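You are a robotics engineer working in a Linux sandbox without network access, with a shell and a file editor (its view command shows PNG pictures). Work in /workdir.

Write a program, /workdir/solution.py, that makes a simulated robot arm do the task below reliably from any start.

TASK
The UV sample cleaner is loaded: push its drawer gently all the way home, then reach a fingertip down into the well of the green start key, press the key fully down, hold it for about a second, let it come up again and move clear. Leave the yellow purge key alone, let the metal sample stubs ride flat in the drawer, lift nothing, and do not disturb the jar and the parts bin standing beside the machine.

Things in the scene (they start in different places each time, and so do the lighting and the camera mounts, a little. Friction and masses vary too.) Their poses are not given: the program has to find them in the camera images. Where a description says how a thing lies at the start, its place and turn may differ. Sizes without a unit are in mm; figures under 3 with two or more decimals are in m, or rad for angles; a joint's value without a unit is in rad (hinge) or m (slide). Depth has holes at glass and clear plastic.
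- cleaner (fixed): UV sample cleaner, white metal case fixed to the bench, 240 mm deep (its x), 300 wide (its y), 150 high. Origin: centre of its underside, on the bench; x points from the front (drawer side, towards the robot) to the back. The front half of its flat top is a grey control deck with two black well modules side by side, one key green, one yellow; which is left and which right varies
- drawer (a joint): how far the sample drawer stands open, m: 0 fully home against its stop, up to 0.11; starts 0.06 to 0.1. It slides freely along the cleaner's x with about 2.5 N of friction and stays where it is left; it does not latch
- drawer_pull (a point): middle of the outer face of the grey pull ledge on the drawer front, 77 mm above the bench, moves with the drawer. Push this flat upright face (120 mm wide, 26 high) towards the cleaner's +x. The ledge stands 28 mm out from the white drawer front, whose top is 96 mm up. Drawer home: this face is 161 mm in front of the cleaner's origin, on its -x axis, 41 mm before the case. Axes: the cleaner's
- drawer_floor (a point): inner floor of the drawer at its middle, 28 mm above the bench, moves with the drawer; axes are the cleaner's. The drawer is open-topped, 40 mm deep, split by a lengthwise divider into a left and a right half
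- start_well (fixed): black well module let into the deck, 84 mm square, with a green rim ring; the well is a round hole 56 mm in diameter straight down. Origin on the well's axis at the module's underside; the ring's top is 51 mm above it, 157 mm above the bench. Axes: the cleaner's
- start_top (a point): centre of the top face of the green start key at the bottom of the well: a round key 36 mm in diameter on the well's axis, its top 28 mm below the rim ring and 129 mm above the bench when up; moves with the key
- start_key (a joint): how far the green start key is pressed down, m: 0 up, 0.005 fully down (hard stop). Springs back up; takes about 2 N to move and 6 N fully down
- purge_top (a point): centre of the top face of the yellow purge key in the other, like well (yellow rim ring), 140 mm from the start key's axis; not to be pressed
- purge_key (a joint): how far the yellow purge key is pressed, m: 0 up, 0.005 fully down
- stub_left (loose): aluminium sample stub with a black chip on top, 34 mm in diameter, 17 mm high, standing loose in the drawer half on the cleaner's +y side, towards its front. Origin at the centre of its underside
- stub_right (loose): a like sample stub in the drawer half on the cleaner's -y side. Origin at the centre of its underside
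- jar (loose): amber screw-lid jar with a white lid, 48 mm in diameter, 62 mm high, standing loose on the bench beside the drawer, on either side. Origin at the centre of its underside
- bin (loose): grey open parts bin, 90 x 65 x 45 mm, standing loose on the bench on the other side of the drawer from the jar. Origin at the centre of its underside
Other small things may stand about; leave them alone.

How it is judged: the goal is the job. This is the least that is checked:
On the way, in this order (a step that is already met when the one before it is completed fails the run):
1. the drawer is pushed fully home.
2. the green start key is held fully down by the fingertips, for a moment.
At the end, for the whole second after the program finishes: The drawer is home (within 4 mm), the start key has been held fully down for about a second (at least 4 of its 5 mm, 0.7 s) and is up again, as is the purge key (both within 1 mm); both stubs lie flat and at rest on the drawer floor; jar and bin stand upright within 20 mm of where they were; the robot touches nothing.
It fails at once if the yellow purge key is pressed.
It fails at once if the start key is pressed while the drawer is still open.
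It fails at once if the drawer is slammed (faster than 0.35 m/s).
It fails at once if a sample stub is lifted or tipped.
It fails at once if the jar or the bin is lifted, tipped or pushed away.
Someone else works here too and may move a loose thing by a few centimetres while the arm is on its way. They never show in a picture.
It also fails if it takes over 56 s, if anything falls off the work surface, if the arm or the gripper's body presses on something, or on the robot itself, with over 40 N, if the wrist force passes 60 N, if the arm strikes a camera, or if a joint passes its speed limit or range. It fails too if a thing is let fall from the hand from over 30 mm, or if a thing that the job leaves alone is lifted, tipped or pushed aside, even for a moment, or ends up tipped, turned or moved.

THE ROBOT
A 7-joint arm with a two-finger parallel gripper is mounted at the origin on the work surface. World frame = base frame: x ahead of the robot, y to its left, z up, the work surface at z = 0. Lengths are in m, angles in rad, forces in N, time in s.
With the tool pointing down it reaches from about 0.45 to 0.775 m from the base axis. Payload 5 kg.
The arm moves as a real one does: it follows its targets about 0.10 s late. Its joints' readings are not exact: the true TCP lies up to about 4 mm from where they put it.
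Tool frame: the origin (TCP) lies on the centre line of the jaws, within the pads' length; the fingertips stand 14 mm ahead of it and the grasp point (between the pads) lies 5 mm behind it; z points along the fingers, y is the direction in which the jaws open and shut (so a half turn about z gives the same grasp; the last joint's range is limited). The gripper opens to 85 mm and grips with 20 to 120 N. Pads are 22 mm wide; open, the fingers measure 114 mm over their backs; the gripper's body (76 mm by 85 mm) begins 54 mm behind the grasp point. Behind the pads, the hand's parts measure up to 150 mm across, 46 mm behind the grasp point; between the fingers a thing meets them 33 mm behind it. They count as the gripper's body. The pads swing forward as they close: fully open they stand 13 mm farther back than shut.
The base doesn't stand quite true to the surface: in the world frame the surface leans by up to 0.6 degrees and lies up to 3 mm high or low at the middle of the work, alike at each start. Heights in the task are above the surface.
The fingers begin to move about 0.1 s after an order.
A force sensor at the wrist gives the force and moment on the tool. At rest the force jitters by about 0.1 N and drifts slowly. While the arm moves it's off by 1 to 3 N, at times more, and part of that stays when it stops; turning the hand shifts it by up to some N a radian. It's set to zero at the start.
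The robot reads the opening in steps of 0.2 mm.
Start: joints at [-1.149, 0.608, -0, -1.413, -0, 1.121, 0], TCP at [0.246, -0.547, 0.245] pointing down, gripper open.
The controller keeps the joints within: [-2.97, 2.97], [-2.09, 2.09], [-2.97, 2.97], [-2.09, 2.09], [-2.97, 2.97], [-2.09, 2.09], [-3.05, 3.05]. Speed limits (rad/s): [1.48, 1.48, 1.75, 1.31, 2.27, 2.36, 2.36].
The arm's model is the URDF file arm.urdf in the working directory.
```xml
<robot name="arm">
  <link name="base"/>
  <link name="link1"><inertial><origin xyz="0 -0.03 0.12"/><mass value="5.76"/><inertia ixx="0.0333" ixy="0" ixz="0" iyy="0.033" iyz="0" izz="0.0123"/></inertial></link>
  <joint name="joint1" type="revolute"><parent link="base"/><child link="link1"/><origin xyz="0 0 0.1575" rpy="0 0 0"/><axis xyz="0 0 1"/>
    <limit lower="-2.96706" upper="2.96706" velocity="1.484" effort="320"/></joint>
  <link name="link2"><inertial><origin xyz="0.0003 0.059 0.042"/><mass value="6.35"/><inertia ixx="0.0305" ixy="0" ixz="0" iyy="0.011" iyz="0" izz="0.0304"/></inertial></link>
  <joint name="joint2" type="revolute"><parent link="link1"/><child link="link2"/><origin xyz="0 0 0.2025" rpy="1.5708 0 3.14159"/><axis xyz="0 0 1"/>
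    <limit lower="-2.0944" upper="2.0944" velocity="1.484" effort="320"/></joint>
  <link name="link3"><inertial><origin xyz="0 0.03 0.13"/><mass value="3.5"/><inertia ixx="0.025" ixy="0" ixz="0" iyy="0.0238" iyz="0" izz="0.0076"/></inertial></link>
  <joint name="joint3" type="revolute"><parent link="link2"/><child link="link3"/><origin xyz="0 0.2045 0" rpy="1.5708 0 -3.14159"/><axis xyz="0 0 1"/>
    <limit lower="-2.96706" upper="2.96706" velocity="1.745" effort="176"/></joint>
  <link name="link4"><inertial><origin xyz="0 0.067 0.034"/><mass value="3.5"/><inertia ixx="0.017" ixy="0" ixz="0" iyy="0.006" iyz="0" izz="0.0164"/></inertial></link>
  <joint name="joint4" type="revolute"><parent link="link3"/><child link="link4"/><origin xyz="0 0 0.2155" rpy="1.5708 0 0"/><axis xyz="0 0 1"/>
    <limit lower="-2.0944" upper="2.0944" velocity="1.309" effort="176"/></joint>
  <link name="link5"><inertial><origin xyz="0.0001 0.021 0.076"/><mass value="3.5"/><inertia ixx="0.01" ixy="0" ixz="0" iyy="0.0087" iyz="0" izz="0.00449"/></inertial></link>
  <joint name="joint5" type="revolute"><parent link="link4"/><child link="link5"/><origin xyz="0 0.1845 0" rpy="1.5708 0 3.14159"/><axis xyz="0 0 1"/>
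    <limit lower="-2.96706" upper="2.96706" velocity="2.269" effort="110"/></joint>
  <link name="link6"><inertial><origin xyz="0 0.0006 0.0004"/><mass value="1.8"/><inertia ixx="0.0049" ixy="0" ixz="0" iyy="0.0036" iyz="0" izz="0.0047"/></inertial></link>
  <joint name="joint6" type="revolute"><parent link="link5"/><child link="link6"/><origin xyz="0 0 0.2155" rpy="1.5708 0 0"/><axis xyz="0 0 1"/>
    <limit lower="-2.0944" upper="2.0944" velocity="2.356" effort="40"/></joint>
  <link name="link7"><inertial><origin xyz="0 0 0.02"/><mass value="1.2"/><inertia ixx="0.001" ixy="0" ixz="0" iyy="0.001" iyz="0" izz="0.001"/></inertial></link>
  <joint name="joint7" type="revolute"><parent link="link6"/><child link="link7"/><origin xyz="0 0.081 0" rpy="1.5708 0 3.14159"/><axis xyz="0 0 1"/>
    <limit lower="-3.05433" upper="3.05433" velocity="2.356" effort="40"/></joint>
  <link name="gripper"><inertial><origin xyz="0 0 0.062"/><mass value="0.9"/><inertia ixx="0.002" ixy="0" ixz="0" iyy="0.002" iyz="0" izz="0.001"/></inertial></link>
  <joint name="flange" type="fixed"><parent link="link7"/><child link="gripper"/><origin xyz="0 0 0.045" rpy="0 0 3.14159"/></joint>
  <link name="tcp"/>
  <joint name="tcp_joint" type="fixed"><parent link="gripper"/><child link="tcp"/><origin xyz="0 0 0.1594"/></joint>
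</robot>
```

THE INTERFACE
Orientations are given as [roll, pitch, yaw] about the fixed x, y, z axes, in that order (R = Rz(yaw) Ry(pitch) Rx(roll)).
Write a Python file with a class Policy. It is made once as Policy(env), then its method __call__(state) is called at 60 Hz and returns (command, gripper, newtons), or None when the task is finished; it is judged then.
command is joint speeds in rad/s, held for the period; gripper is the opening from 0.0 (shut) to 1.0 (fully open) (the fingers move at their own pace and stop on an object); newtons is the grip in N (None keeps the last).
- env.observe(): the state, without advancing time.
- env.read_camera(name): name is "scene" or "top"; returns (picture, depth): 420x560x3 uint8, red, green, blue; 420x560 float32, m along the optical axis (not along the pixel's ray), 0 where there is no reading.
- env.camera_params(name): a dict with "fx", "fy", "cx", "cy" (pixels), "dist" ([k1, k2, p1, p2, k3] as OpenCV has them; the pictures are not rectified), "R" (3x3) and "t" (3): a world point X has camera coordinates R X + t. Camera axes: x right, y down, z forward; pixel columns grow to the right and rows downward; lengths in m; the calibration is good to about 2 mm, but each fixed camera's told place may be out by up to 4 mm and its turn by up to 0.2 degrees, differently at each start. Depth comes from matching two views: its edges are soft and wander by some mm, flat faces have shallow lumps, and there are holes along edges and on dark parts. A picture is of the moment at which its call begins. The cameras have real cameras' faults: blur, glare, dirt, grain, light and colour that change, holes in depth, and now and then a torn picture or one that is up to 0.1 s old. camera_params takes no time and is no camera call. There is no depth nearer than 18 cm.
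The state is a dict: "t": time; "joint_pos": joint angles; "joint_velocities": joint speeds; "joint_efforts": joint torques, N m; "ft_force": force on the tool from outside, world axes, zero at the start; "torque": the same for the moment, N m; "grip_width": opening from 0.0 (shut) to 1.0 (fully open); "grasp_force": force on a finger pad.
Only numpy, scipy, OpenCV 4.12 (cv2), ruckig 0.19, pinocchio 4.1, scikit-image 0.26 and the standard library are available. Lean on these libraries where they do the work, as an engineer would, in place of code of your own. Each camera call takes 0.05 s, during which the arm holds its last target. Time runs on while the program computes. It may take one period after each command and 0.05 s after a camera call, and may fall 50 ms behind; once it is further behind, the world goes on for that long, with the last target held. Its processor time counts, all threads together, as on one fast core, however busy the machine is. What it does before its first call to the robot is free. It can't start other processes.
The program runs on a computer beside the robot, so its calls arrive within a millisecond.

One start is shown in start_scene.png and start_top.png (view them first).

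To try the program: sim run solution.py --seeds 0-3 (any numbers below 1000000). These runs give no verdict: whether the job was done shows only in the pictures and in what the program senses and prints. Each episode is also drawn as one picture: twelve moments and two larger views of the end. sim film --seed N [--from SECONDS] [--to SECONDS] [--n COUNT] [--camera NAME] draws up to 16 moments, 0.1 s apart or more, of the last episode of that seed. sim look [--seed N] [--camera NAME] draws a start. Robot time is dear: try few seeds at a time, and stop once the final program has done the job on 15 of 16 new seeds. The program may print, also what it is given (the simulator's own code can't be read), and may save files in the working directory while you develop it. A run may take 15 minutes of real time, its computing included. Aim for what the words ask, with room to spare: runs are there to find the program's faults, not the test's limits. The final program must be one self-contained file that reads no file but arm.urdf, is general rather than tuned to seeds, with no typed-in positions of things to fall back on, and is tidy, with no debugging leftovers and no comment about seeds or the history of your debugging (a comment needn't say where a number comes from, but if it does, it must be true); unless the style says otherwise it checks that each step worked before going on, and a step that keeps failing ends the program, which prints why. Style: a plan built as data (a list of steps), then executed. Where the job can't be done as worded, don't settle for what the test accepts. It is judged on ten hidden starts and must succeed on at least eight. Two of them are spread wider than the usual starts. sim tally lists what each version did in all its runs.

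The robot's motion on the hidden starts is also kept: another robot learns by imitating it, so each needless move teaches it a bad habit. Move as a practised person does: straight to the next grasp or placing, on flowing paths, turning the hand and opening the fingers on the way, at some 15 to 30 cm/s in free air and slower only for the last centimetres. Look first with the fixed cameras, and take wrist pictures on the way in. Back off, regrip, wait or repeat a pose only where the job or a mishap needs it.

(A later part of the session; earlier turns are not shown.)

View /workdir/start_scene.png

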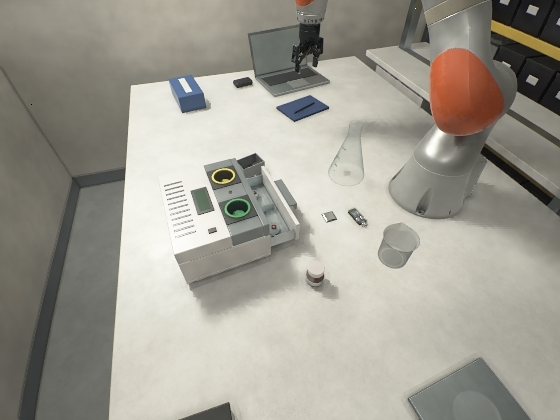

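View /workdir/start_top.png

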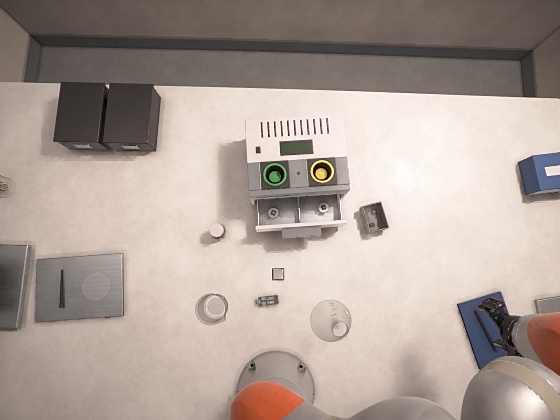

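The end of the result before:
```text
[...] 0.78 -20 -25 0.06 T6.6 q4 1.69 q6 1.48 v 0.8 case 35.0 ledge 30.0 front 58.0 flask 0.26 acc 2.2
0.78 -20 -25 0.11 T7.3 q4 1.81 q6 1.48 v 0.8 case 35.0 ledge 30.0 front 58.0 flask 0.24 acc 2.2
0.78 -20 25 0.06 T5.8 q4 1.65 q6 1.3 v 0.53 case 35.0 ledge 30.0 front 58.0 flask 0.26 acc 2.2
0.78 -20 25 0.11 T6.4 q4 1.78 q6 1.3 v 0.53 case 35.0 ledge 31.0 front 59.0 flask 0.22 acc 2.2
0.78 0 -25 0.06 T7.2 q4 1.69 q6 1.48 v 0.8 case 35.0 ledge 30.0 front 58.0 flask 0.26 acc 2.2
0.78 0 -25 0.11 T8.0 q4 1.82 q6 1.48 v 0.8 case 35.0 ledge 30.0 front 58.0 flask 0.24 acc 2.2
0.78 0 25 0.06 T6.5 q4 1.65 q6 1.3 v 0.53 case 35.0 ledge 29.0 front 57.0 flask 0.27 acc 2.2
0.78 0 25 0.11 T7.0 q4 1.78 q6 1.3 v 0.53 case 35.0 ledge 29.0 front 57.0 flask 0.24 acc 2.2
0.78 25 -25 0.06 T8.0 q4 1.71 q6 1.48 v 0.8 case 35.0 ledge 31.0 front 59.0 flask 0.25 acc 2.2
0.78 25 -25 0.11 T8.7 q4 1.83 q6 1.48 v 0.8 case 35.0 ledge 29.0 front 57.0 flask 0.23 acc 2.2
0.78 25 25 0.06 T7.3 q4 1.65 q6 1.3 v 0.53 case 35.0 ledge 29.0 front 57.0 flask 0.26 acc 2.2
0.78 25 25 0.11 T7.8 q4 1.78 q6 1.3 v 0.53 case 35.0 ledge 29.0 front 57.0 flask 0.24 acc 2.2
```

```bash
cd /workdir; cat > logtail.py <<'E'


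import pickle, time
_Base = Policy
class Policy(_Base):
    def __init__(s, env):
        super().__init__(env); s.env=env; s.log=[]; s.c0=None
    def __call__(s, st):
        r = super().__call__(st)
        if s.c0 is None and s.cleaner is not None: s.c0=s.cleaner.origin.copy(); print(s.cleaner)
        s.log.append(dict(t=st['t'],step=getattr(getattr(s,'step',None),'name',''),tip=s.arm.tip,goal=s.arm.goal.copy(),F=np.array(st['ft_force']),M=np.array(st['torque']),g=st['grip_width'],q=np.array(st['joint_pos']),qc=s.arm.q.copy()))
        if r is None:
            n='data/log_%d.pkl'%time.time_ns()
            pickle.dump(dict(log=s.log,o=s.c0,yaw=s.cleaner.yaw,op=s.cleaner.opening,gy=s.cleaner.green_y),open(n,'wb'))
            print(n,'touch-vision',((s.cleaner.origin-s.c0)@rot_z(s.cleaner.yaw)*1e3).round(1))
            try:
                c=s.cameras[1]; _,P=c.look(); k=find_case(P); print('end opening',round(find_opening(P,k)*1e3,1))
            except StepFailed as e: print(e)
        return r
E
cat solution.py logtail.py > dev.py; sim run dev.py --seeds 0-1
cat > showlog.py <<'E'
import pickle,sys,numpy as np,solution as S
np.set_printoptions(precision=1,suppress=True,linewidth=200,floatmode='fixed')
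d=pickle.load(open(sys.argv[1],'rb'));c=S.Cleaner(d['o'],d['yaw']);R=S.rot_z(c.yaw)
for i,l in enumerate(d['log']):
    k=3 if l['step'].split(' ')[0] in('seat','press','hold') else 6
    if i%k==0: print('%.2f'%l['t'],l['step'][:10].ljust(10),c.to_local(l['tip'])*1e3,(l['goal']-l['tip'])@R*1e3,l['F']@R,l['M']@R*100,'%.2f'%l['g'])
E
python showlog.py $(ls data/log*|head -1)
```

```text
seed 0: ran (11.84 s, 0.06 s of it while the program computed)
  peaks (forces smoothed over 0.04 s; joint_speed as a share of its limit): {'wrist_N': 22.95, 'joint_speed': 0.62}
  printed:
    Cleaner(origin=array([ 0.67566456, -0.07916818,  0.00418925]), yaw=np.float64(-0.21291821086144413), opening=0.07804985532462115, green_y=np.float32(-0.07))
    data/log_1799213590103664252.pkl touch-vision [ 0.  -0.  -0.7]
    end opening -0.6
seed 1: ran (12.52 s, 0.06 s of it while the program computed)
  peaks (forces smoothed over 0.04 s; joint_speed as a share of its limit): {'wrist_N': 22.51, 'joint_speed': 0.69}
  printed:
    Cleaner(origin=array([0.65038961, 0.19450594, 0.00134158]), yaw=np.float64(0.19851438816325345), opening=0.08089606820566009, green_y=np.float32(0.07))
    data/log_1799213590022394517.pkl touch-vision [ 0.5 -0.  -0.5]
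    end opening -0.7
seed 0 drawn, picture: /workdir/pics/film_10_0.png
seed 1 drawn, picture: /workdir/pics/film_10_1.png
2 run
0.06 reach the  [-543.1 -647.5  230.0] [0.0 0.0 0.0] [ 0.1 -0.0  0.0] [ 0.2 -0.8  0.2] 1.00
0.46 reach the  [-543.0 -647.5  229.9] [0.9 0.8 0.0] [-0.2 -0.2 -0.0] [ 0.3  0.9 -0.0] 1.00
0.56 reach the  [-542.0 -646.5  230.0] [ 5.0  4.3 -0.0] [-0.4 -0.4  0.4] [-3.7  4.6 -0.5] 0.86
0.66 reach the  [-537.2 -642.3  229.9] [10.6  9.1  0.0] [-0.9 -0.9 -0.5] [-5.4  6.3  0.5] 0.69
0.76 reach the  [-527.2 -633.7  230.0] [16.1 14.3  0.0] [-0.9 -0.4 -1.3] [-5.2  6.5  0.2] 0.51
0.86 reach the  [-512.0 -620.3  230.0] [20.5 18.8  0.0] [-1.5 -0.6 -0.9] [-4.7  4.6 -0.5] 0.33
0.96 reach the  [-493.0 -603.1  230.0] [21.8 20.7 -0.0] [ 0.9 -0.7 -0.9] [-1.3  1.1  0.3] 0.14
1.06 reach the  [-472.7 -584.1  230.0] [21.5 21.4 -0.1] [-1.5 -0.4  0.9] [-0.6 -0.3 -0.3] 0.00
1.16 reach the  [-452.7 -564.5  230.0] [21.0 21.8 -0.1] [-1.3 -0.6 -1.8] [-0.8 -0.8  0.7] 0.00
1.26 reach the  [-433.2 -544.4  229.9] [20.5 22.4 -0.1] [ 0.3  0.9 -0.3] [-0.7 -0.8 -0.9] 0.00
1.36 reach the  [-414.1 -523.9  229.9] [19.9 22.9 -0.1] [ 1.1 -0.3  0.7] [ 0.5 -1.3 -0.7] 0.00
1.46 reach the  [-395.7 -502.9  229.8] [19.2 23.5 -0.2] [ 1.5  1.2 -1.2] [-0.9 -0.8  0.2] 0.00
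1.56 reach the  [-377.9 -481.3  229.6] [18.4 24.2 -0.2] [-0.2  0.3  0.1] [-0.9 -1.6 -0.9] 0.00
1.66 reach the  [-360.8 -459.1  229.4] [17.4 24.9 -0.3] [-0.1  2.0 -0.8] [-0.2 -1.2  0.3] 0.00
1.76 reach the  [-344.7 -436.2  229.2] [16.3 25.6 -0.4] [-0.7  0.1 -0.1] [-1.0 -1.7  0.5] 0.00
1.86 reach the  [-329.5 -412.6  228.8] [15.0 26.4 -0.6] [0.5 0.9 3.2] [-0.9 -2.0 -0.0] 0.00
1.96 reach the  [-315.6 -388.3  228.2] [13.4 27.2 -0.8] [ 0.7  0.3 -0.4] [-0.6 -2.5  0.7] 0.00
2.06 reach the  [-303.2 -363.3  227.5] [11.7 28.0 -1.1] [-0.6  0.8  0.4] [-0.1 -2.8  0.8] 0.00
2.16 reach the  [-292.3 -337.5  226.5] [ 9.7 28.7 -1.5] [ 2.2  1.0 -0.7] [-1.0 -2.3  0.4] 0.00
2.26 reach the  [-283.2 -311.0  225.1] [ 7.7 29.3 -1.9] [2.6 0.9 0.0] [-0.2 -2.0  0.9] 0.00
2.36 reach the  [-276.1 -284.0  223.3] [ 5.6 29.7 -2.6] [0.5 0.6 0.8] [-0.2 -2.5 -0.6] 0.00
2.46 reach the  [-270.8 -256.7  220.9] [ 3.8 29.9 -3.4] [0.6 0.2 0.1] [-0.8 -3.1  0.3] 0.00
2.56 reach the  [-267.1 -229.1  217.8] [ 2.2 29.9 -4.3] [ 0.8  1.4 -1.2] [ 0.1 -4.2  0.1] 0.00
2.66 reach the  [-265.0 -201.5  213.8] [ 0.5 29.8 -5.5] [1.0 0.6 2.3] [ 0.7 -4.6 -0.1] 0.00
2.76 reach the  [-264.4 -173.9  208.6] [-1.3 29.5 -6.8] [-0.5  0.2  2.5] [-0.7 -6.5  0.5] 0.00
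2.86 reach the  [-265.5 -146.7  202.3] [-3.0 29.0 -8.5] [ 1.6  0.8 -0.4] [ 0.5 -9.2  1.2] 0.00
2.96 reach the  [-268.1 -120.0  194.3] [ -4.5  28.1 -10.5] [-1.3  0.3  0.5] [ -0.1 -11.0   1.2] 0.00
3.06 reach the  [-272.0  -94.1  184.4] [ -5.6  26.7 -13.3] [-0.3 -0.2 -0.6] [  1.8 -12.7   1.2] 0.00
3.16 reach the  [-276.9  -69.6  172.0] [ -5.5  24.4 -17.0] [1.1 0.2 0.9] [  2.9 -14.1   0.3] 0.00
3.26 reach the  [-281.5  -47.2  156.0] [ -4.2  20.7 -21.5] [ 1.1  1.8 -0.1] [  4.0 -14.7   0.5] 0.00
3.36 reach the  [-284.8  -28.3  135.9] [ -1.7  15.6 -25.3] [-1.6  1.5  0.3] [  5.8 -15.7   0.2] 0.00
3.46 reach the  [-285.8  -14.3  112.6] [  1.9   9.5 -24.2] [-0.2  1.8  0.3] [  7.0 -14.8  -0.3] 0.00
3.56 reach the  [-283.6   -5.7   90.8] [  8.1   5.1 -15.9] [-1.0  1.2 -2.4] [  3.6 -13.0   0.3] 0.00
3.66 reach the  [-276.1   -1.3   77.1] [10.7  1.3 -4.0] [-0.3  1.2 -3.4] [  4.5 -12.3   0.3] 0.00
3.76 push the d [-266.7   -0.2   73.5] [ 8.4  0.2 -0.5] [ 1.1  0.7 -0.9] [  0.9 -11.4   1.0] 0.00
3.86 push the d [-259.0   -0.1   73.0] [ 7.7  0.1 -0.0] [-0.1  0.7 -0.6] [-0.9 -7.4  0.9] 0.00
3.96 push the d [-252.1   -0.0   72.9] [7.9 0.0 0.1] [-4.7  0.4 -1.5] [-2.7 62.0  1.2] 0.00
4.06 push the d [-245.2   -0.0   72.9] [8.0 0.0 0.1] [-2.3  0.4 -2.3] [-8.2 57.6  0.4] 0.00
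4.16 push the d [-238.2   -0.1   72.9] [8.0 0.1 0.1] [-2.5 -0.1 -2.1] [-12.4  58.1   0.5] 0.00
4.26 push the d [-231.3   -0.1   72.9] [8.0 0.1 0.1] [-2.8 -1.1 -2.4] [-17.4  60.1  -0.5] 0.00
4.36 push the d [-224.2   -0.1   72.9] [8.0 0.1 0.1] [-2.1 -0.9 -1.4] [-22.0  60.6  -0.4] 0.00
4.46 push the d [-217.2   -0.1   72.9] [7.9 0.1 0.1] [-2.8 -0.8 -2.2] [-27.7  60.4  -0.8] 0.00
4.56 push the d [-210.2   -0.1   72.9] [8.0 0.1 0.1] [-2.3 -1.3 -1.6] [-32.8  60.9  -1.2] 0.00
4.66 push the d [-203.2   -0.1   72.9] [7.9 0.1 0.1] [-2.1 -2.0 -1.8] [-39.6  60.2  -1.1] 0.00
4.76 push the d [-196.2   -0.2   72.9] [7.9 0.2 0.1] [-2.5 -2.3 -1.2] [-45.1  60.3  -1.5] 0.00
4.86 push the d [-189.2   -0.2   72.9] [7.3 0.2 0.1] [-2.3 -1.5 -0.5] [-47.9  58.9  -2.0] 0.00
4.96 push the d [-183.0   -0.2   72.9] [3.8 0.2 0.1] [-2.3 -1.9 -0.5] [-39.5  47.3  -0.9] 0.00
5.01 seat the d [-181.1   -0.1   72.9] [2.4 0.1 0.1] [-1.9 -1.5  0.0] [-39.5  46.2  -1.7] 0.00
5.06 seat the d [-179.9   -0.2   72.9] [1.8 0.2 0.1] [-2.3 -1.4  0.2] [-40.9  49.0  -1.6] 0.00
5.11 seat the d [-179.1   -0.2   72.9] [1.6 0.2 0.1] [-2.2 -1.5  0.2] [-42.1  51.9  -1.9] 0.00
5.16 seat the d [-178.5   -0.1   72.9] [1.6 0.1 0.1] [-2.4 -1.8  0.2] [-42.0  51.4  -2.3] 0.00
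5.21 seat the d [-177.8   -0.2   72.9] [1.6 0.2 0.1] [-2.3 -1.5  0.1] [-42.0  51.5  -1.2] 0.00
5.26 seat the d [-177.2   -0.1   72.9] [1.6 0.1 0.1] [-2.3 -1.2 -0.3] [-42.4  51.1  -0.9] 0.00
5.31 seat the d [-176.6   -0.2   72.9] [1.6 0.2 0.1] [-2.5 -1.5  0.1] [-43.2  52.0  -1.6] 0.00
5.36 seat the d [-176.0   -0.2   72.9] [1.6 0.2 0.1] [-2.4 -1.8  0.2] [-43.5  52.2  -0.9] 0.00
5.41 seat the d [-175.4   -0.2   72.9] [1.6 0.2 0.1] [-2.6 -1.7 -0.1] [-44.4  52.0  -1.7] 0.00
5.46 seat the d [-174.8   -0.2   72.9] [1.6 0.2 0.1] [-2.4 -1.7  0.3] [-43.9  52.5  -2.3] 0.00
5.51 seat the d [-174.2   -0.2   72.9] [1.6 0.2 0.1] [-2.4 -1.7  0.3] [-44.6  52.1  -1.2] 0.00
5.56 seat the d [-173.6   -0.2   72.9] [1.5 0.2 0.1] [-1.9 -1.8  0.4] [-45.6  51.2  -2.3] 0.00
5.61 seat the d [-173.0   -0.2   72.9] [1.6 0.2 0.1] [-2.4 -1.5  0.2] [-45.5  52.5  -1.3] 0.00
5.66 seat the d [-172.4   -0.2   72.9] [1.6 0.2 0.1] [-2.4 -1.8  0.3] [-46.0  52.1  -2.0] 0.00
5.71 seat the d [-171.8   -0.2   72.9] [1.5 0.2 0.1] [-2.6 -1.8  0.0] [-46.6  52.5  -1.8] 0.00
5.76 seat the d [-171.6   -0.2   72.9] [1.6 0.2 0.1] [-11.7  -1.4   8.7] [-41.9 233.6  -1.3] 0.00
5.86 move over  [-171.5   -0.2   72.9] [0.8 0.2 0.6] [-18.2  -1.8  15.3] [-42.8 366.5  -1.4] 0.00
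5.96 move over  [-171.8   -0.1   73.3] [-3.0  0.1  3.9] [-1.8  0.4 -3.0] [-2.4 38.7 -0.1] 0.00
6.06 move over  [-174.8   -0.0   77.4] [-5.9  0.1 10.9] [ 0.9 -0.1 -0.6] [ 0.2 -2.3 -0.3] 0.00
6.16 move over  [-180.3    0.0   88.0] [-4.0  0.3 19.6] [ 0.6  0.7 -2.2] [0.2 2.4 0.5] 0.00
6.26 move over  [-183.8    0.4  106.4] [-0.2  1.0 26.8] [-0.1  1.0 -0.4] [-0.8  3.9  0.6] 0.00
6.36 move over  [-183.7    1.3  131.2] [ 3.8  2.4 29.5] [-0.8  0.9 -1.1] [-0.5  4.8  0.7] 0.00
6.46 move over  [-179.6    3.7  158.3] [10.1  5.8 27.6] [-0.9 -0.4 -0.5] [-3.6  5.9  0.8] 0.00
6.56 move over  [-169.4    9.3  183.2] [19.4 10.9 19.1] [-2.0  0.4  2.2] [-5.5 10.2  1.3] 0.00
6.66 move over  [-150.8   19.5  200.2] [24.5 13.9  8.6] [-1.4 -1.0  1.8] [-3.5  4.4  0.6] 0.00
6.76 move over  [-127.7   32.2  207.9] [26.0 14.6  1.8] [0.3 0.0 1.8] [-1.0  0.7  0.2] 0.00
6.86 move over  [-103.5   45.6  209.4] [25.4 14.2 -4.3] [0.8 1.7 0.7] [ 0.3 -1.2  1.3] 0.00
6.96 move over  [-80.2  58.4 205.1] [ 17.4   9.8 -14.0] [0.1 2.6 2.4] [  3.5 -10.1   0.7] 0.00
7.06 move over  [-64.9  67.1 192.1] [  5.1   2.8 -16.7] [ 2.8  1.6 -0.1] [  7.3 -14.2   0.6] 0.00
7.16 move over  [-60.5  69.6 177.0] [  0.9   0.4 -11.3] [ 0.6  2.4 -1.1] [ 1.8 -4.0  0.8] 0.00
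7.26 reach into [-59.7  69.9 166.6] [ 0.2  0.1 -8.1] [ 0.1  0.0 -0.8] [-0.1 -0.8  0.8] 0.00
7.36 reach into [-59.6  70.0 159.2] [ 0.0  0.0 -7.6] [-0.7  0.6  0.4] [ 0.3 -0.9  1.1] 0.00
7.46 reach into [-59.5  70.0 152.2] [-0.0 -0.0 -7.6] [0.5 0.3 0.8] [-0.8 -0.8  1.4] 0.00
7.56 reach into [-59.5  70.0 145.2] [-0.0  0.0 -6.7] [-0.2  0.3 -0.3] [ 0.2 -0.5  0.6] 0.00
7.66 reach into [-59.6  70.0 139.3] [ 0.0  0.0 -3.1] [-0.3 -0.1 -0.4] [-0.5 -1.1  0.8] 0.00
7.71 press the  [-59.6  70.0 137.5] [ 0.1  0.0 -1.9] [ 0.4  0.3 -0.5] [ 0.2 -0.8  0.5] 0.00
7.76 press the  [-59.6  70.0 136.4] [ 0.1  0.0 -1.5] [ 0.2 -0.1  0.3] [ 0.7 -1.8  0.5] 0.00
7.81 press the  [-59.6  70.0 135.7] [ 0.0  0.0 -1.4] [0.2 0.6 0.4] [-0.2 -1.6  0.9] 0.00
7.86 press the  [-59.5  70.0 135.1] [ 0.0  0.0 -1.3] [ 0.2  0.6 -0.0] [-1.1 -0.9  0.1] 0.00
7.91 press the  [-59.5  70.0 134.5] [-0.0  0.0 -1.3] [0.2 0.3 0.3] [ 1.4 -1.0  1.2] 0.00
7.96 press the  [-59.5  70.0 133.9] [-0.0  0.0 -1.3] [0.5 0.5 0.2] [-0.5 -0.4  0.8] 0.00
8.01 press the  [-59.5  70.0 133.3] [-0.0 -0.0 -1.3] [0.1 0.6 0.3] [ 0.1 -1.3 -0.3] 0.00
8.06 press the  [-59.5  70.0 132.6] [-0.0  0.0 -1.3] [0.1 0.9 0.2] [-0.7 -0.7  0.4] 0.00
8.11 press the  [-59.5  70.0 132.1] [-0.0  0.0 -1.3] [0.3 0.5 0.2] [ 0.2 -0.9  0.8] 0.00
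8.16 press the  [-59.5  70.0 131.5] [-0.0 -0.0 -1.3] [0.6 0.4 0.1] [-1.3 -0.6  0.7] 0.00
8.21 press the  [-59.5  70.0 130.8] [-0.0  0.0 -1.3] [ 0.3  0.7 -0.2] [-0.9 -0.2  0.2] 0.00
8.26 press the  [-59.5  70.0 130.2] [-0.0  0.0 -1.3] [0.2 0.4 0.1] [-0.6 -0.8  0.6] 0.00
8.31 press the  [-59.5  70.0 129.7] [-0.0  0.0 -1.3] [0.0 0.7 0.3] [-0.4 -0.5  0.4] 0.00
8.36 press the  [-59.5  70.0 129.1] [-0.0 -0.0 -1.3] [0.1 0.4 0.1] [-0.4 -0.2  1.4] 0.00
8.41 press the  [-59.5  70.0 128.5] [-0.0 -0.0 -1.3] [-0.0  0.1  2.4] [-5.1  9.6  1.5] 0.00
8.46 press the  [-59.5  70.0 127.9] [-0.0  0.0 -1.3] [-0.3  0.2  2.4] [-7.1 13.0  1.0] 0.00
8.51 press the  [-59.5  70.0 127.4] [-0.1  0.0 -1.3] [-0.5  0.0  3.0] [-9.3 15.4 -0.1] 0.00
8.56 press the  [-59.5  70.0 126.8] [-0.0  0.0 -1.2] [-0.7  0.2  3.3] [-11.0  17.7   0.6] 0.00
8.61 press the  [-59.5  70.0 126.3] [-0.0  0.0 -1.2] [-0.7  0.2  3.7] [-11.3  20.8   0.9] 0.00
8.66 press the  [-59.5  70.0 125.8] [-0.0  0.0 -1.1] [-1.1  0.0  4.1] [-12.7  22.9   0.4] 0.00
8.71 press the  [-59.5  70.0 125.4] [-0.0  0.0 -1.1] [-1.0 -0.3  4.4] [-15.0  25.3   0.3] 0.00
8.76 press the  [-59.5  70.0 125.0] [-0.0  0.0 -1.0] [-0.9 -0.3  4.9] [-17.2  25.6  -0.1] 0.00
8.81 press the  [-59.5  70.0 124.6] [-0.1  0.0 -1.0] [-1.0 -0.3  5.2] [-18.0  27.4   0.0] 0.00
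8.86 press the  [-59.5  70.0 124.2] [-0.1  0.0 -1.0] [-1.3 -0.5  5.5] [-18.7  29.9   0.5] 0.00
8.91 press the  [-59.5  69.9 123.8] [-0.0  0.1 -0.9] [-1.6 -0.3  5.5] [-19.8  31.9   0.0] 0.00
8.96 press the  [-59.4  69.9 123.6] [-0.1  0.1 -0.8] [-3.2 -0.6 13.3] [-28.2  69.5  -0.5] 0.00
9.01 hold the k [-59.4  70.0 123.5] [-0.1  0.0 -0.7] [-5.0 -1.1 18.6] [-37.3 109.9  -0.2] 0.00
9.06 hold the k [-59.4  69.9 123.4] [-0.1  0.1 -0.7] [-5.7 -1.3 20.6] [-41.5 127.7  -0.8] 0.00
9.11 hold the k [-59.4  70.0 123.4] [-0.1  0.0 -0.7] [-5.9 -1.4 21.0] [-42.5 134.1  -0.4] 0.00
9.16 hold the k [-59.4  70.0 123.4] [-0.1  0.0 -0.7] [-6.0 -1.3 21.0] [-43.4 134.5  -0.2] 0.00
9.21 hold the k [-59.4  70.0 123.4] [-0.1  0.0 -0.7] [-6.1 -1.3 21.0] [-43.0 135.4  -0.3] 0.00
9.26 hold the k [-59.4  70.0 123.4] [-0.1  0.0 -0.7] [-6.1 -1.3 21.1] [-43.2 135.7  -0.0] 0.00
9.31 hold the k [-59.4  70.0 123.4] [-0.1  0.0 -0.7] [-6.0 -1.3 21.0] [-42.8 134.9   0.0] 0.00
9.36 hold the k [-59.4  70.0 123.4] [-0.1  0.0 -0.7] [-6.1 -1.3 21.0] [-43.2 135.3  -0.1] 0.00
9.41 hold the k [-59.4  70.0 123.4] [-0.1 -0.0 -0.7] [-6.0 -1.3 21.1] [-43.3 136.1   1.1] 0.00
9.46 hold the k [-59.4  70.0 123.4] [-0.1  0.0 -0.7] [-6.0 -1.3 20.9] [-43.1 135.3   0.3] 0.00
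9.51 hold the k [-59.4  70.0 123.4] [-0.1  0.0 -0.7] [-6.1 -1.3 21.0] [-43.5 135.9  -0.2] 0.00
9.56 hold the k [-59.4  70.0 123.4] [-0.1  0.0 -0.7] [-5.9 -1.3 21.1] [-42.5 135.1   0.7] 0.00
9.61 hold the k [-59.4  70.0 123.4] [-0.1  0.0 -0.7] [-6.0 -1.3 21.0] [-43.4 134.8   0.0] 0.00
9.66 hold the k [-59.4  70.0 123.4] [-0.1  0.0 -0.7] [-6.2 -1.3 21.1] [-43.4 134.4  -0.2] 0.00
9.71 hold the k [-59.4  70.0 123.4] [-0.1 -0.0 -0.7] [-6.0 -1.3 21.0] [-43.3 135.2  -0.1] 0.00
9.76 hold the k [-59.4  70.0 123.4] [-0.1 -0.0 -0.7] [-6.1 -1.3 21.1] [-42.4 135.1   1.0] 0.00
9.81 hold the k [-59.4  70.0 123.4] [-0.1  0.0 -0.7] [-6.0 -1.3 21.0] [-42.6 135.0   1.1] 0.00
9.86 hold the k [-59.4  70.0 123.4] [-0.1  0.0 -0.7] [-6.0 -1.2 21.0] [-42.9 136.0   0.3] 0.00
9.96 let the ke [-59.4  70.0 123.4] [-0.1  0.0  0.1] [-5.9 -1.3 20.4] [-41.8 132.5  -0.2] 0.00
10.06 let the ke [-59.5  70.0 124.1] [-0.0  0.0  5.1] [-0.7 -0.1  4.6] [-17.7  24.5   1.3] 0.00
10.16 let the ke [-59.5  70.0 129.3] [ 0.0  0.0 12.4] [ 0.3  0.6 -0.4] [-0.1 -3.1  0.1] 0.00
10.26 let the ke [-59.6  70.0 141.0] [ 0.1  0.0 18.0] [ 0.9 -0.2  0.1] [-1.4 -0.3  1.7] 0.00
10.36 let the ke [-59.5  70.0 157.6] [-0.0  0.0 19.4] [ 1.1 -0.1  0.4] [-0.5 -0.6  0.7] 0.00
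10.46 let the ke [-59.5  70.0 175.5] [-0.1  0.0 19.5] [0.5 0.2 0.5] [-0.3 -0.5  1.4] 0.00
10.56 let the ke [-59.5  70.0 193.5] [-0.1  0.0 19.3] [-0.2 -0.5 -1.1] [0.7 0.0 0.6] 0.00
10.66 let the ke [-59.4  70.0 211.0] [-0.1 -0.0 16.0] [-0.5  0.1  0.6] [-1.1  0.1  0.5] 0.00
10.76 let the ke [-59.4  70.0 225.5] [-0.2 -0.0  9.2] [-0.1  1.2  0.6] [-0.4 -0.4  0.5] 0.00
10.86 let the ke [-59.3  70.0 233.7] [-0.2 -0.0  2.8] [-0.0  0.9  1.5] [0.1 0.2 1.3] 0.00
10.96 let the ke [-59.4  70.0 236.2] [-0.1 -0.0  0.3] [0.4 0.6 0.7] [ 0.0 -0.2  0.9] 0.00
11.06 let the ke [-59.5  70.0 236.5] [-0.0  0.0  0.0] [ 0.2  0.5 -0.0] [-0.1  0.6  0.7] 0.00
```

View /workdir/pics/film_10_1.png

```bash
cd /workdir; python showlog.py $(ls data/log*|tail -1) | awk 'NR>22' | cut -c1-130 | awk '!/hold/ || NR%6==0'
```

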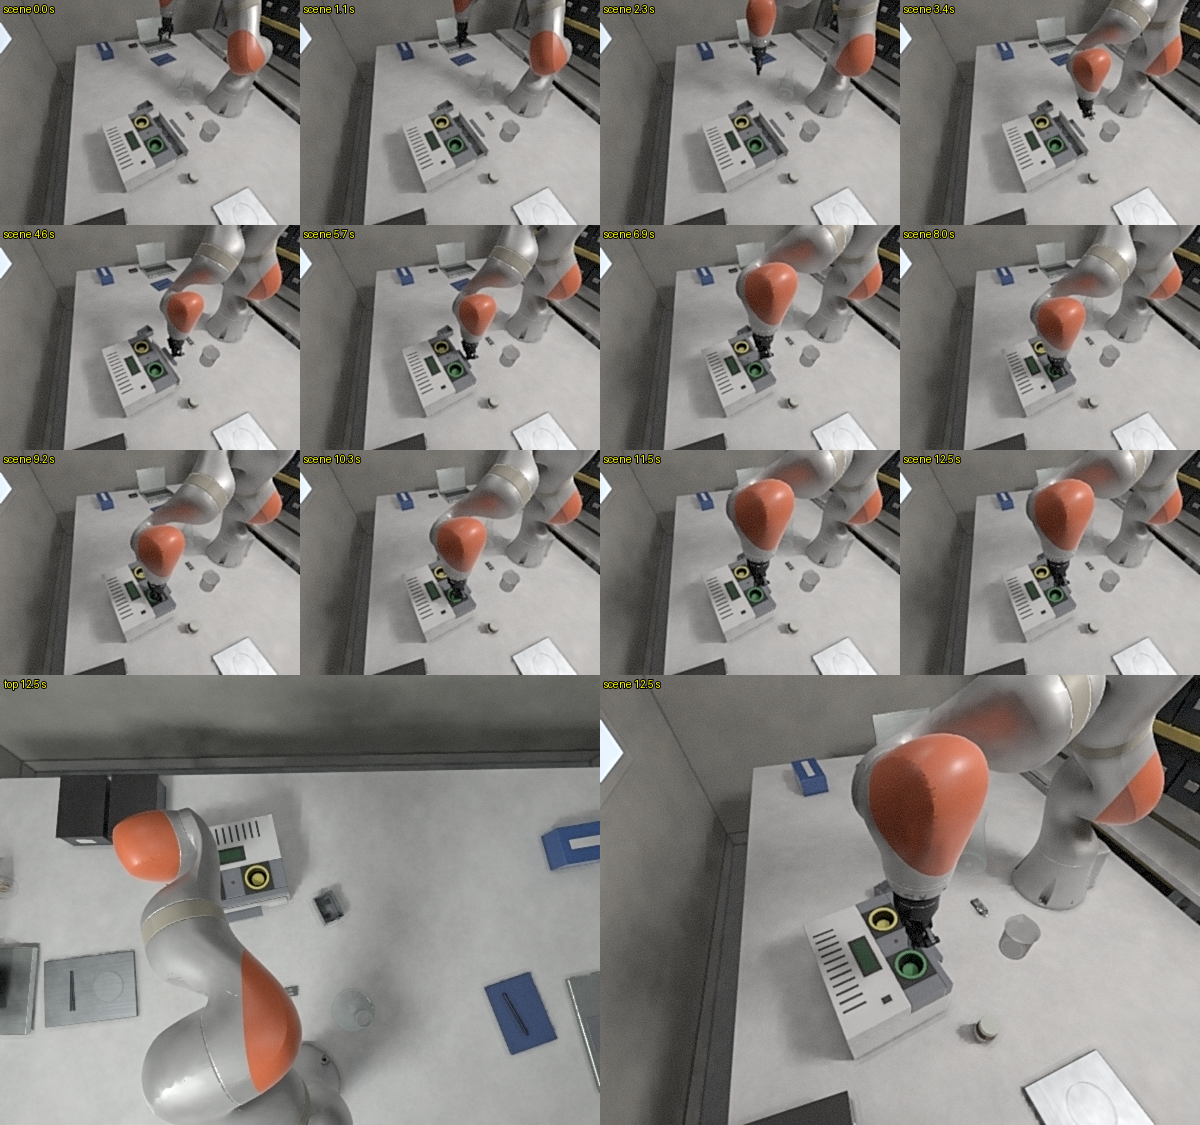

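```text
2.56 reach the  [-267.5  -62.6  176.7] [ -9.2  21.8 -18.9] [-0.7  0.3  1.6] [ 2.5 -8.3  0.1] 0.00
2.66 reach the  [-275.4  -42.7  159.0] [ -6.5  18.0 -23.3] [-0.4  0.7  0.8] [ 3.0 -8.5  0.2] 0.00
2.76 reach the  [-280.8  -26.2  137.3] [ -2.8  13.7 -26.3] [ 0.0  2.5 -0.7] [ 4.1 -9.8  0.0] 0.00
2.86 reach the  [-282.8  -13.8  113.1] [  1.6   9.0 -24.5] [-0.6  0.0 -0.1] [  4.9 -10.4   0.2] 0.00
2.96 reach the  [-280.8   -5.7   91.0] [  8.1   5.1 -16.0] [-1.3  0.6 -0.9] [ 2.4 -9.1  0.6] 0.00
3.06 reach the  [-273.4   -1.3   77.1] [10.7  1.3 -4.1] [-0.7  0.7 -1.3] [ 4.2 -8.3  0.4] 0.00
3.16 push the d [-263.9   -0.2   73.5] [ 8.5  0.2 -0.5] [-0.7 -0.2 -1.1] [ 0.5 -7.3  0.8] 0.00
3.26 push the d [-256.2   -0.1   73.0] [ 7.8  0.1 -0.0] [-0.1  0.0  0.2] [-0.3 -3.6 -0.2] 0.00
3.36 push the d [-249.4   -0.1   72.9] [8.0 0.1 0.1] [-3.5 -1.3 -1.0] [-9.9 57.4  0.3] 0.00
3.46 push the d [-242.5   -0.1   72.9] [8.0 0.1 0.1] [-3.6 -0.7 -2.4] [-12.2  60.7   1.0] 0.00
3.56 push the d [-235.5   -0.1   72.9] [8.1 0.1 0.1] [-3.1 -1.6 -3.1] [-17.4  63.3  -0.6] 0.00
3.66 push the d [-228.5   -0.1   72.9] [8.0 0.1 0.1] [-3.9 -1.5 -3.3] [-22.1  63.2  -0.9] 0.00
3.76 push the d [-221.5   -0.1   72.9] [8.0 0.1 0.1] [-3.2 -1.4 -2.4] [-26.9  63.8  -0.3] 0.00
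3.86 push the d [-214.5   -0.1   72.9] [8.0 0.1 0.1] [-3.2 -1.6 -2.3] [-32.0  62.5  -0.5] 0.00
3.96 push the d [-207.5   -0.2   72.9] [8.0 0.2 0.1] [-3.7 -1.5 -1.6] [-37.0  62.5  -1.2] 0.00
4.06 push the d [-200.4   -0.1   72.9] [8.0 0.1 0.1] [-3.3 -2.3  0.1] [-40.0  62.4  -0.7] 0.00
4.16 push the d [-193.4   -0.2   72.9] [7.9 0.2 0.1] [-3.0 -3.4  0.1] [-43.8  61.4  -1.9] 0.00
4.26 push the d [-186.5   -0.2   72.9] [6.1 0.2 0.1] [-2.6 -2.9  1.6] [-46.8  54.5  -1.3] 0.00
4.36 seat the d [-181.4   -0.2   72.9] [2.6 0.2 0.1] [-2.4 -2.2  0.5] [-40.8  46.4  -2.1] 0.00
4.41 seat the d [-180.1   -0.2   72.9] [1.9 0.2 0.1] [-3.0 -1.8  1.2] [-41.2  49.5  -1.4] 0.00
4.46 seat the d [-179.3   -0.1   72.9] [1.7 0.1 0.1] [-2.8 -1.9  1.1] [-41.6  50.6  -2.1] 0.00
4.51 seat the d [-178.6   -0.1   72.9] [1.6 0.1 0.1] [-2.9 -2.1  1.3] [-41.7  51.5  -1.7] 0.00
4.56 seat the d [-177.9   -0.1   72.9] [1.6 0.1 0.1] [-3.0 -1.8  1.3] [-41.5  51.7  -1.7] 0.00
4.61 seat the d [-177.4   -0.2   72.9] [1.6 0.2 0.1] [-3.0 -2.1  1.5] [-42.8  52.2  -1.2] 0.00
4.66 seat the d [-176.7   -0.2   72.9] [1.6 0.2 0.1] [-3.0 -2.4  1.5] [-42.5  52.7  -2.2] 0.00
4.71 seat the d [-176.1   -0.1   72.9] [1.6 0.1 0.1] [-3.2 -2.4  1.7] [-43.7  52.1  -1.7] 0.00
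4.76 seat the d [-175.5   -0.2   73.0] [1.5 0.2 0.0] [-3.2 -2.4  1.7] [-42.7  52.6  -2.1] 0.00
4.81 seat the d [-174.9   -0.2   73.0] [1.5 0.2 0.0] [-3.2 -2.5  1.6] [-43.2  51.9  -2.3] 0.00
4.86 seat the d [-174.3   -0.1   73.0] [1.5 0.1 0.0] [-3.0 -2.2  1.3] [-39.5  52.1  -1.8] 0.00
4.91 seat the d [-173.8   -0.2   72.9] [1.6 0.2 0.1] [-2.9 -2.1  1.6] [-40.3  53.6  -1.4] 0.00
4.96 seat the d [-173.1   -0.2   72.9] [1.5 0.2 0.1] [-3.1 -2.1  1.8] [-41.0  52.9  -1.0] 0.00
5.01 seat the d [-172.5   -0.1   73.0] [1.5 0.1 0.0] [-2.9 -2.2  1.6] [-40.1  52.6  -2.2] 0.00
5.06 seat the d [-172.0   -0.2   72.9] [1.6 0.2 0.1] [-9.5 -2.2  5.6] [-38.4 176.6  -0.3] 0.00
5.16 move over  [-171.9   -0.2   72.9] [1.1 0.2 0.4] [-19.0  -2.2  16.4] [-39.9 365.8   0.5] 0.00
5.26 move over  [-172.1   -0.1   73.2] [-2.2  0.1  3.0] [-5.1 -1.3 -5.7] [-17.1 104.7  -0.5] 0.00
5.36 move over  [-174.4   -0.0   76.3] [-5.8 -0.0  9.5] [ 0.1  0.0 -1.1] [-0.5 -2.9  0.6] 0.00
5.46 move over  [-179.9   -0.1   85.6] [-4.5 -0.2 18.2] [-1.3 -0.5 -1.5] [-1.1  3.2  0.0] 0.00
5.56 move over  [-183.9   -0.3  102.8] [-0.9 -0.8 25.9] [-0.8  0.2 -0.2] [0.7 5.1 1.2] 0.00
5.66 move over  [-184.5   -1.1  126.8] [ 3.2 -2.0 29.4] [-1.1  0.7 -0.2] [0.1 4.6 0.2] 0.00
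5.76 move over  [-181.1   -3.1  153.8] [ 8.7 -5.0 28.3] [-1.0 -0.8  0.7] [2.9 7.2 0.0] 0.00
5.86 move over  [-172.2   -8.0  179.4] [ 18.0 -10.2  20.9] [-2.3  0.0  1.3] [ 4.8 11.2  0.1] 0.00
5.96 move over  [-154.9  -17.4  198.0] [ 24.1 -13.7  10.2] [-0.5  1.0  2.6] [2.7 6.9 1.0] 0.00
6.06 move over  [-132.2  -29.9  207.1] [ 25.9 -14.7   2.8] [-0.2  0.3  1.3] [0.6 3.4 0.1] 0.00
6.16 move over  [-108.0  -43.2  209.5] [ 25.8 -14.5  -3.1] [-1.3 -0.4  1.7] [-1.0  1.2  0.7] 0.00
6.26 move over  [-84.3 -56.4 206.3] [ 19.6 -11.0 -12.3] [-0.6 -2.1  2.5] [-3.6 -5.5  0.5] 0.00
6.36 move over  [-67.0 -66.1 194.8] [  6.6  -3.7 -17.1] [ 2.1 -2.0  1.0] [ -9.1 -13.4   0.4] 0.00
6.46 move over  [-61.2 -69.4 179.2] [  1.3  -0.5 -12.2] [ 0.4 -0.9 -1.6] [-4.1 -3.5  0.1] 0.00
6.56 reach into [-60.2 -70.0 168.1] [ 0.3 -0.0 -8.4] [-1.3 -1.5 -0.9] [-1.6  0.5  0.4] 0.00
6.66 reach into [-60.1 -70.0 160.3] [ 0.1  0.0 -7.6] [ 0.5  0.0 -0.1] [-0.3  0.3  0.2] 0.00
6.76 reach into [-60.0 -70.0 153.3] [ 0.0  0.0 -7.6] [-0.5 -0.4  0.3] [-0.0  2.0  0.4] 0.00
6.86 reach into [-60.0 -70.0 146.4] [ 0.0  0.0 -7.1] [-0.0 -0.3  0.6] [-0.8  1.1  0.2] 0.00
6.96 reach into [-60.0 -70.0 140.1] [ 0.1 -0.0 -3.7] [-0.7 -0.4 -0.4] [-0.1  1.0  0.2] 0.00
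7.01 press the  [-60.1 -70.0 138.0] [ 0.1 -0.0 -2.2] [-0.6 -0.3 -0.4] [-0.5  1.7  0.9] 0.00
7.06 press the  [-60.1 -70.0 136.7] [ 0.1  0.0 -1.6] [-0.6 -0.3 -0.2] [-0.8  1.5  0.1] 0.00
7.11 press the  [-60.0 -70.0 135.9] [ 0.1 -0.0 -1.4] [-0.7  0.1  0.1] [-0.8  1.8 -0.3] 0.00
7.16 press the  [-60.0 -70.0 135.3] [ 0.1  0.0 -1.3] [-0.5  0.3  0.5] [-0.7  1.6  0.6] 0.00
7.21 press the  [-60.0 -70.0 134.6] [ 0.0  0.0 -1.3] [-0.6 -0.0  0.1] [-0.9  1.5  0.2] 0.00
7.26 press the  [-60.0 -70.0 134.0] [ 0.0  0.0 -1.3] [-0.6  0.1 -0.1] [-0.6  0.7  0.2] 0.00
7.31 press the  [-60.0 -70.0 133.4] [ 0.0  0.0 -1.3] [-0.3 -0.0  0.1] [-1.4  1.2  0.5] 0.00
7.36 press the  [-60.0 -70.0 132.8] [ 0.0 -0.0 -1.3] [-0.3 -0.2  0.1] [-1.4  0.5  0.6] 0.00
7.41 press the  [-60.0 -70.0 132.2] [ 0.1  0.0 -1.3] [-0.6 -0.0  0.2] [-2.0  0.3 -0.2] 0.00
7.46 press the  [-60.0 -70.0 131.6] [ 0.0  0.0 -1.3] [-0.5  0.1  0.1] [-1.3  0.4 -0.4] 0.00
7.51 press the  [-60.0 -70.0 131.0] [ 0.0  0.0 -1.3] [-0.5 -0.1 -0.1] [-0.9  0.6  0.5] 0.00
7.56 press the  [-60.0 -70.0 130.5] [ 0.0  0.0 -1.3] [-0.2  0.0 -0.1] [ 0.1  0.8 -0.1] 0.00
7.61 press the  [-60.0 -70.0 129.8] [ 0.0 -0.0 -1.3] [-0.4 -0.1 -0.2] [-0.9  0.6 -0.1] 0.00
7.66 press the  [-60.0 -70.0 129.2] [ 0.0 -0.0 -1.3] [-0.5 -0.2 -0.0] [-1.5  0.8  1.0] 0.00
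7.71 press the  [-60.0 -70.0 128.6] [ 0.0  0.0 -1.3] [-0.5  0.1  0.0] [-1.4  0.7  0.2] 0.00
7.76 press the  [-60.0 -70.0 128.1] [ 0.0  0.0 -1.3] [-1.0 -0.0  2.3] [-4.2 12.2  0.1] 0.00
7.81 press the  [-60.0 -70.0 127.5] [ 0.0  0.0 -1.3] [-0.9 -0.0  2.5] [-5.5 15.0 -1.0] 0.00
7.86 press the  [-60.0 -70.0 126.9] [-0.0 -0.0 -1.2] [-1.0 -0.2  3.3] [-6.3 16.7 -0.5] 0.00
7.91 press the  [-60.0 -70.0 126.4] [-0.0  0.0 -1.2] [-1.4 -0.0  3.8] [-7.8 20.0  0.3] 0.00
7.96 press the  [-60.0 -70.0 125.9] [-0.0  0.0 -1.1] [-1.4 -0.3  3.9] [-8.6 21.7  0.4] 0.00
8.01 press the  [-59.9 -70.0 125.5] [-0.0  0.0 -1.1] [-1.5 -0.6  4.2] [-9.1 23.5  0.6] 0.00
8.06 press the  [-59.9 -70.0 125.0] [-0.0  0.0 -1.1] [-1.5 -0.3  4.5] [-9.4 25.0 -1.1] 0.00
8.11 press the  [-60.0 -70.0 124.6] [-0.0  0.0 -1.0] [-1.6 -0.5  5.1] [-10.1  27.8   0.3] 0.00
8.16 press the  [-60.0 -70.1 124.2] [-0.0  0.1 -1.0] [-1.9 -0.6  5.3] [-11.1  29.1  -0.7] 0.00
8.21 press the  [-59.9 -70.0 123.8] [-0.0  0.0 -0.9] [-2.1 -0.4  5.7] [-12.1  30.5   0.2] 0.00
8.26 press the  [-59.9 -70.0 123.4] [-0.0  0.0 -0.9] [-1.8 -0.7  7.0] [-14.7  33.4   0.9] 0.00
8.56 hold the k [-59.9 -70.1 123.2] [-0.1  0.1 -0.7] [-6.8 -0.6 21.5] [-13.2 138.5   0.4] 0.00
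8.86 hold the k [-59.9 -70.1 123.2] [-0.1  0.1 -0.7] [-6.8 -0.7 21.3] [-14.1 138.3   1.2] 0.00
9.16 hold the k [-59.9 -70.0 123.2] [-0.1  0.0 -0.7] [-6.8 -0.6 21.4] [-13.8 139.7   0.4] 0.00
9.26 let the ke [-59.9 -70.1 123.2] [-0.1  0.1 -0.2] [-6.8 -0.7 21.2] [-13.7 138.1  -0.6] 0.00
9.36 let the ke [-59.9 -70.0 123.6] [-0.0  0.0  4.0] [-2.1 -0.4  4.7] [-11.9  35.0  -0.8] 0.00
9.46 let the ke [-60.0 -70.0 127.8] [ 0.1  0.0 11.2] [-0.3 -0.5  1.3] [-2.6 -3.7 -0.3] -0.00
9.56 let the ke [-60.1 -70.0 138.4] [ 0.2 -0.0 17.4] [ 0.0 -0.2 -1.6] [-1.0  1.6  0.1] 0.00
9.66 let the ke [-60.0 -70.0 154.4] [ 0.1  0.0 19.3] [ 0.6 -0.8  0.3] [-2.3  1.6  0.2] 0.00
9.76 let the ke [-59.9 -70.0 172.2] [-0.0 -0.0 19.5] [ 0.2 -0.0  0.1] [-0.1  1.0  0.4] 0.00
9.86 let the ke [-59.9 -70.0 190.2] [-0.1  0.0 19.4] [-0.9 -0.7 -0.0] [-0.8  1.4  0.6] 0.00
9.96 let the ke [-59.9 -70.0 208.0] [-0.1  0.0 16.9] [-1.5 -0.1 -0.5] [-2.3  1.1  0.4] 0.00
10.06 let the ke [-59.8 -70.0 223.2] [-0.1 -0.0 10.5] [-0.6  1.0  1.2] [0.2 1.0 0.3] 0.00
10.16 let the ke [-59.8 -70.0 232.5] [-0.2  0.0  3.7] [-0.9  0.5  0.7] [-1.1  0.6  0.2] 0.00
10.26 let the ke [-59.9 -70.0 235.8] [-0.1  0.0  0.5] [-0.8 -0.2  0.2] [-0.6  1.3  0.8] 0.00
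10.36 let the ke [-60.0 -70.0 236.2] [-0.0 -0.0  0.0] [-0.4 -0.4 -0.1] [-0.6  0.9  0.3] 0.00
```

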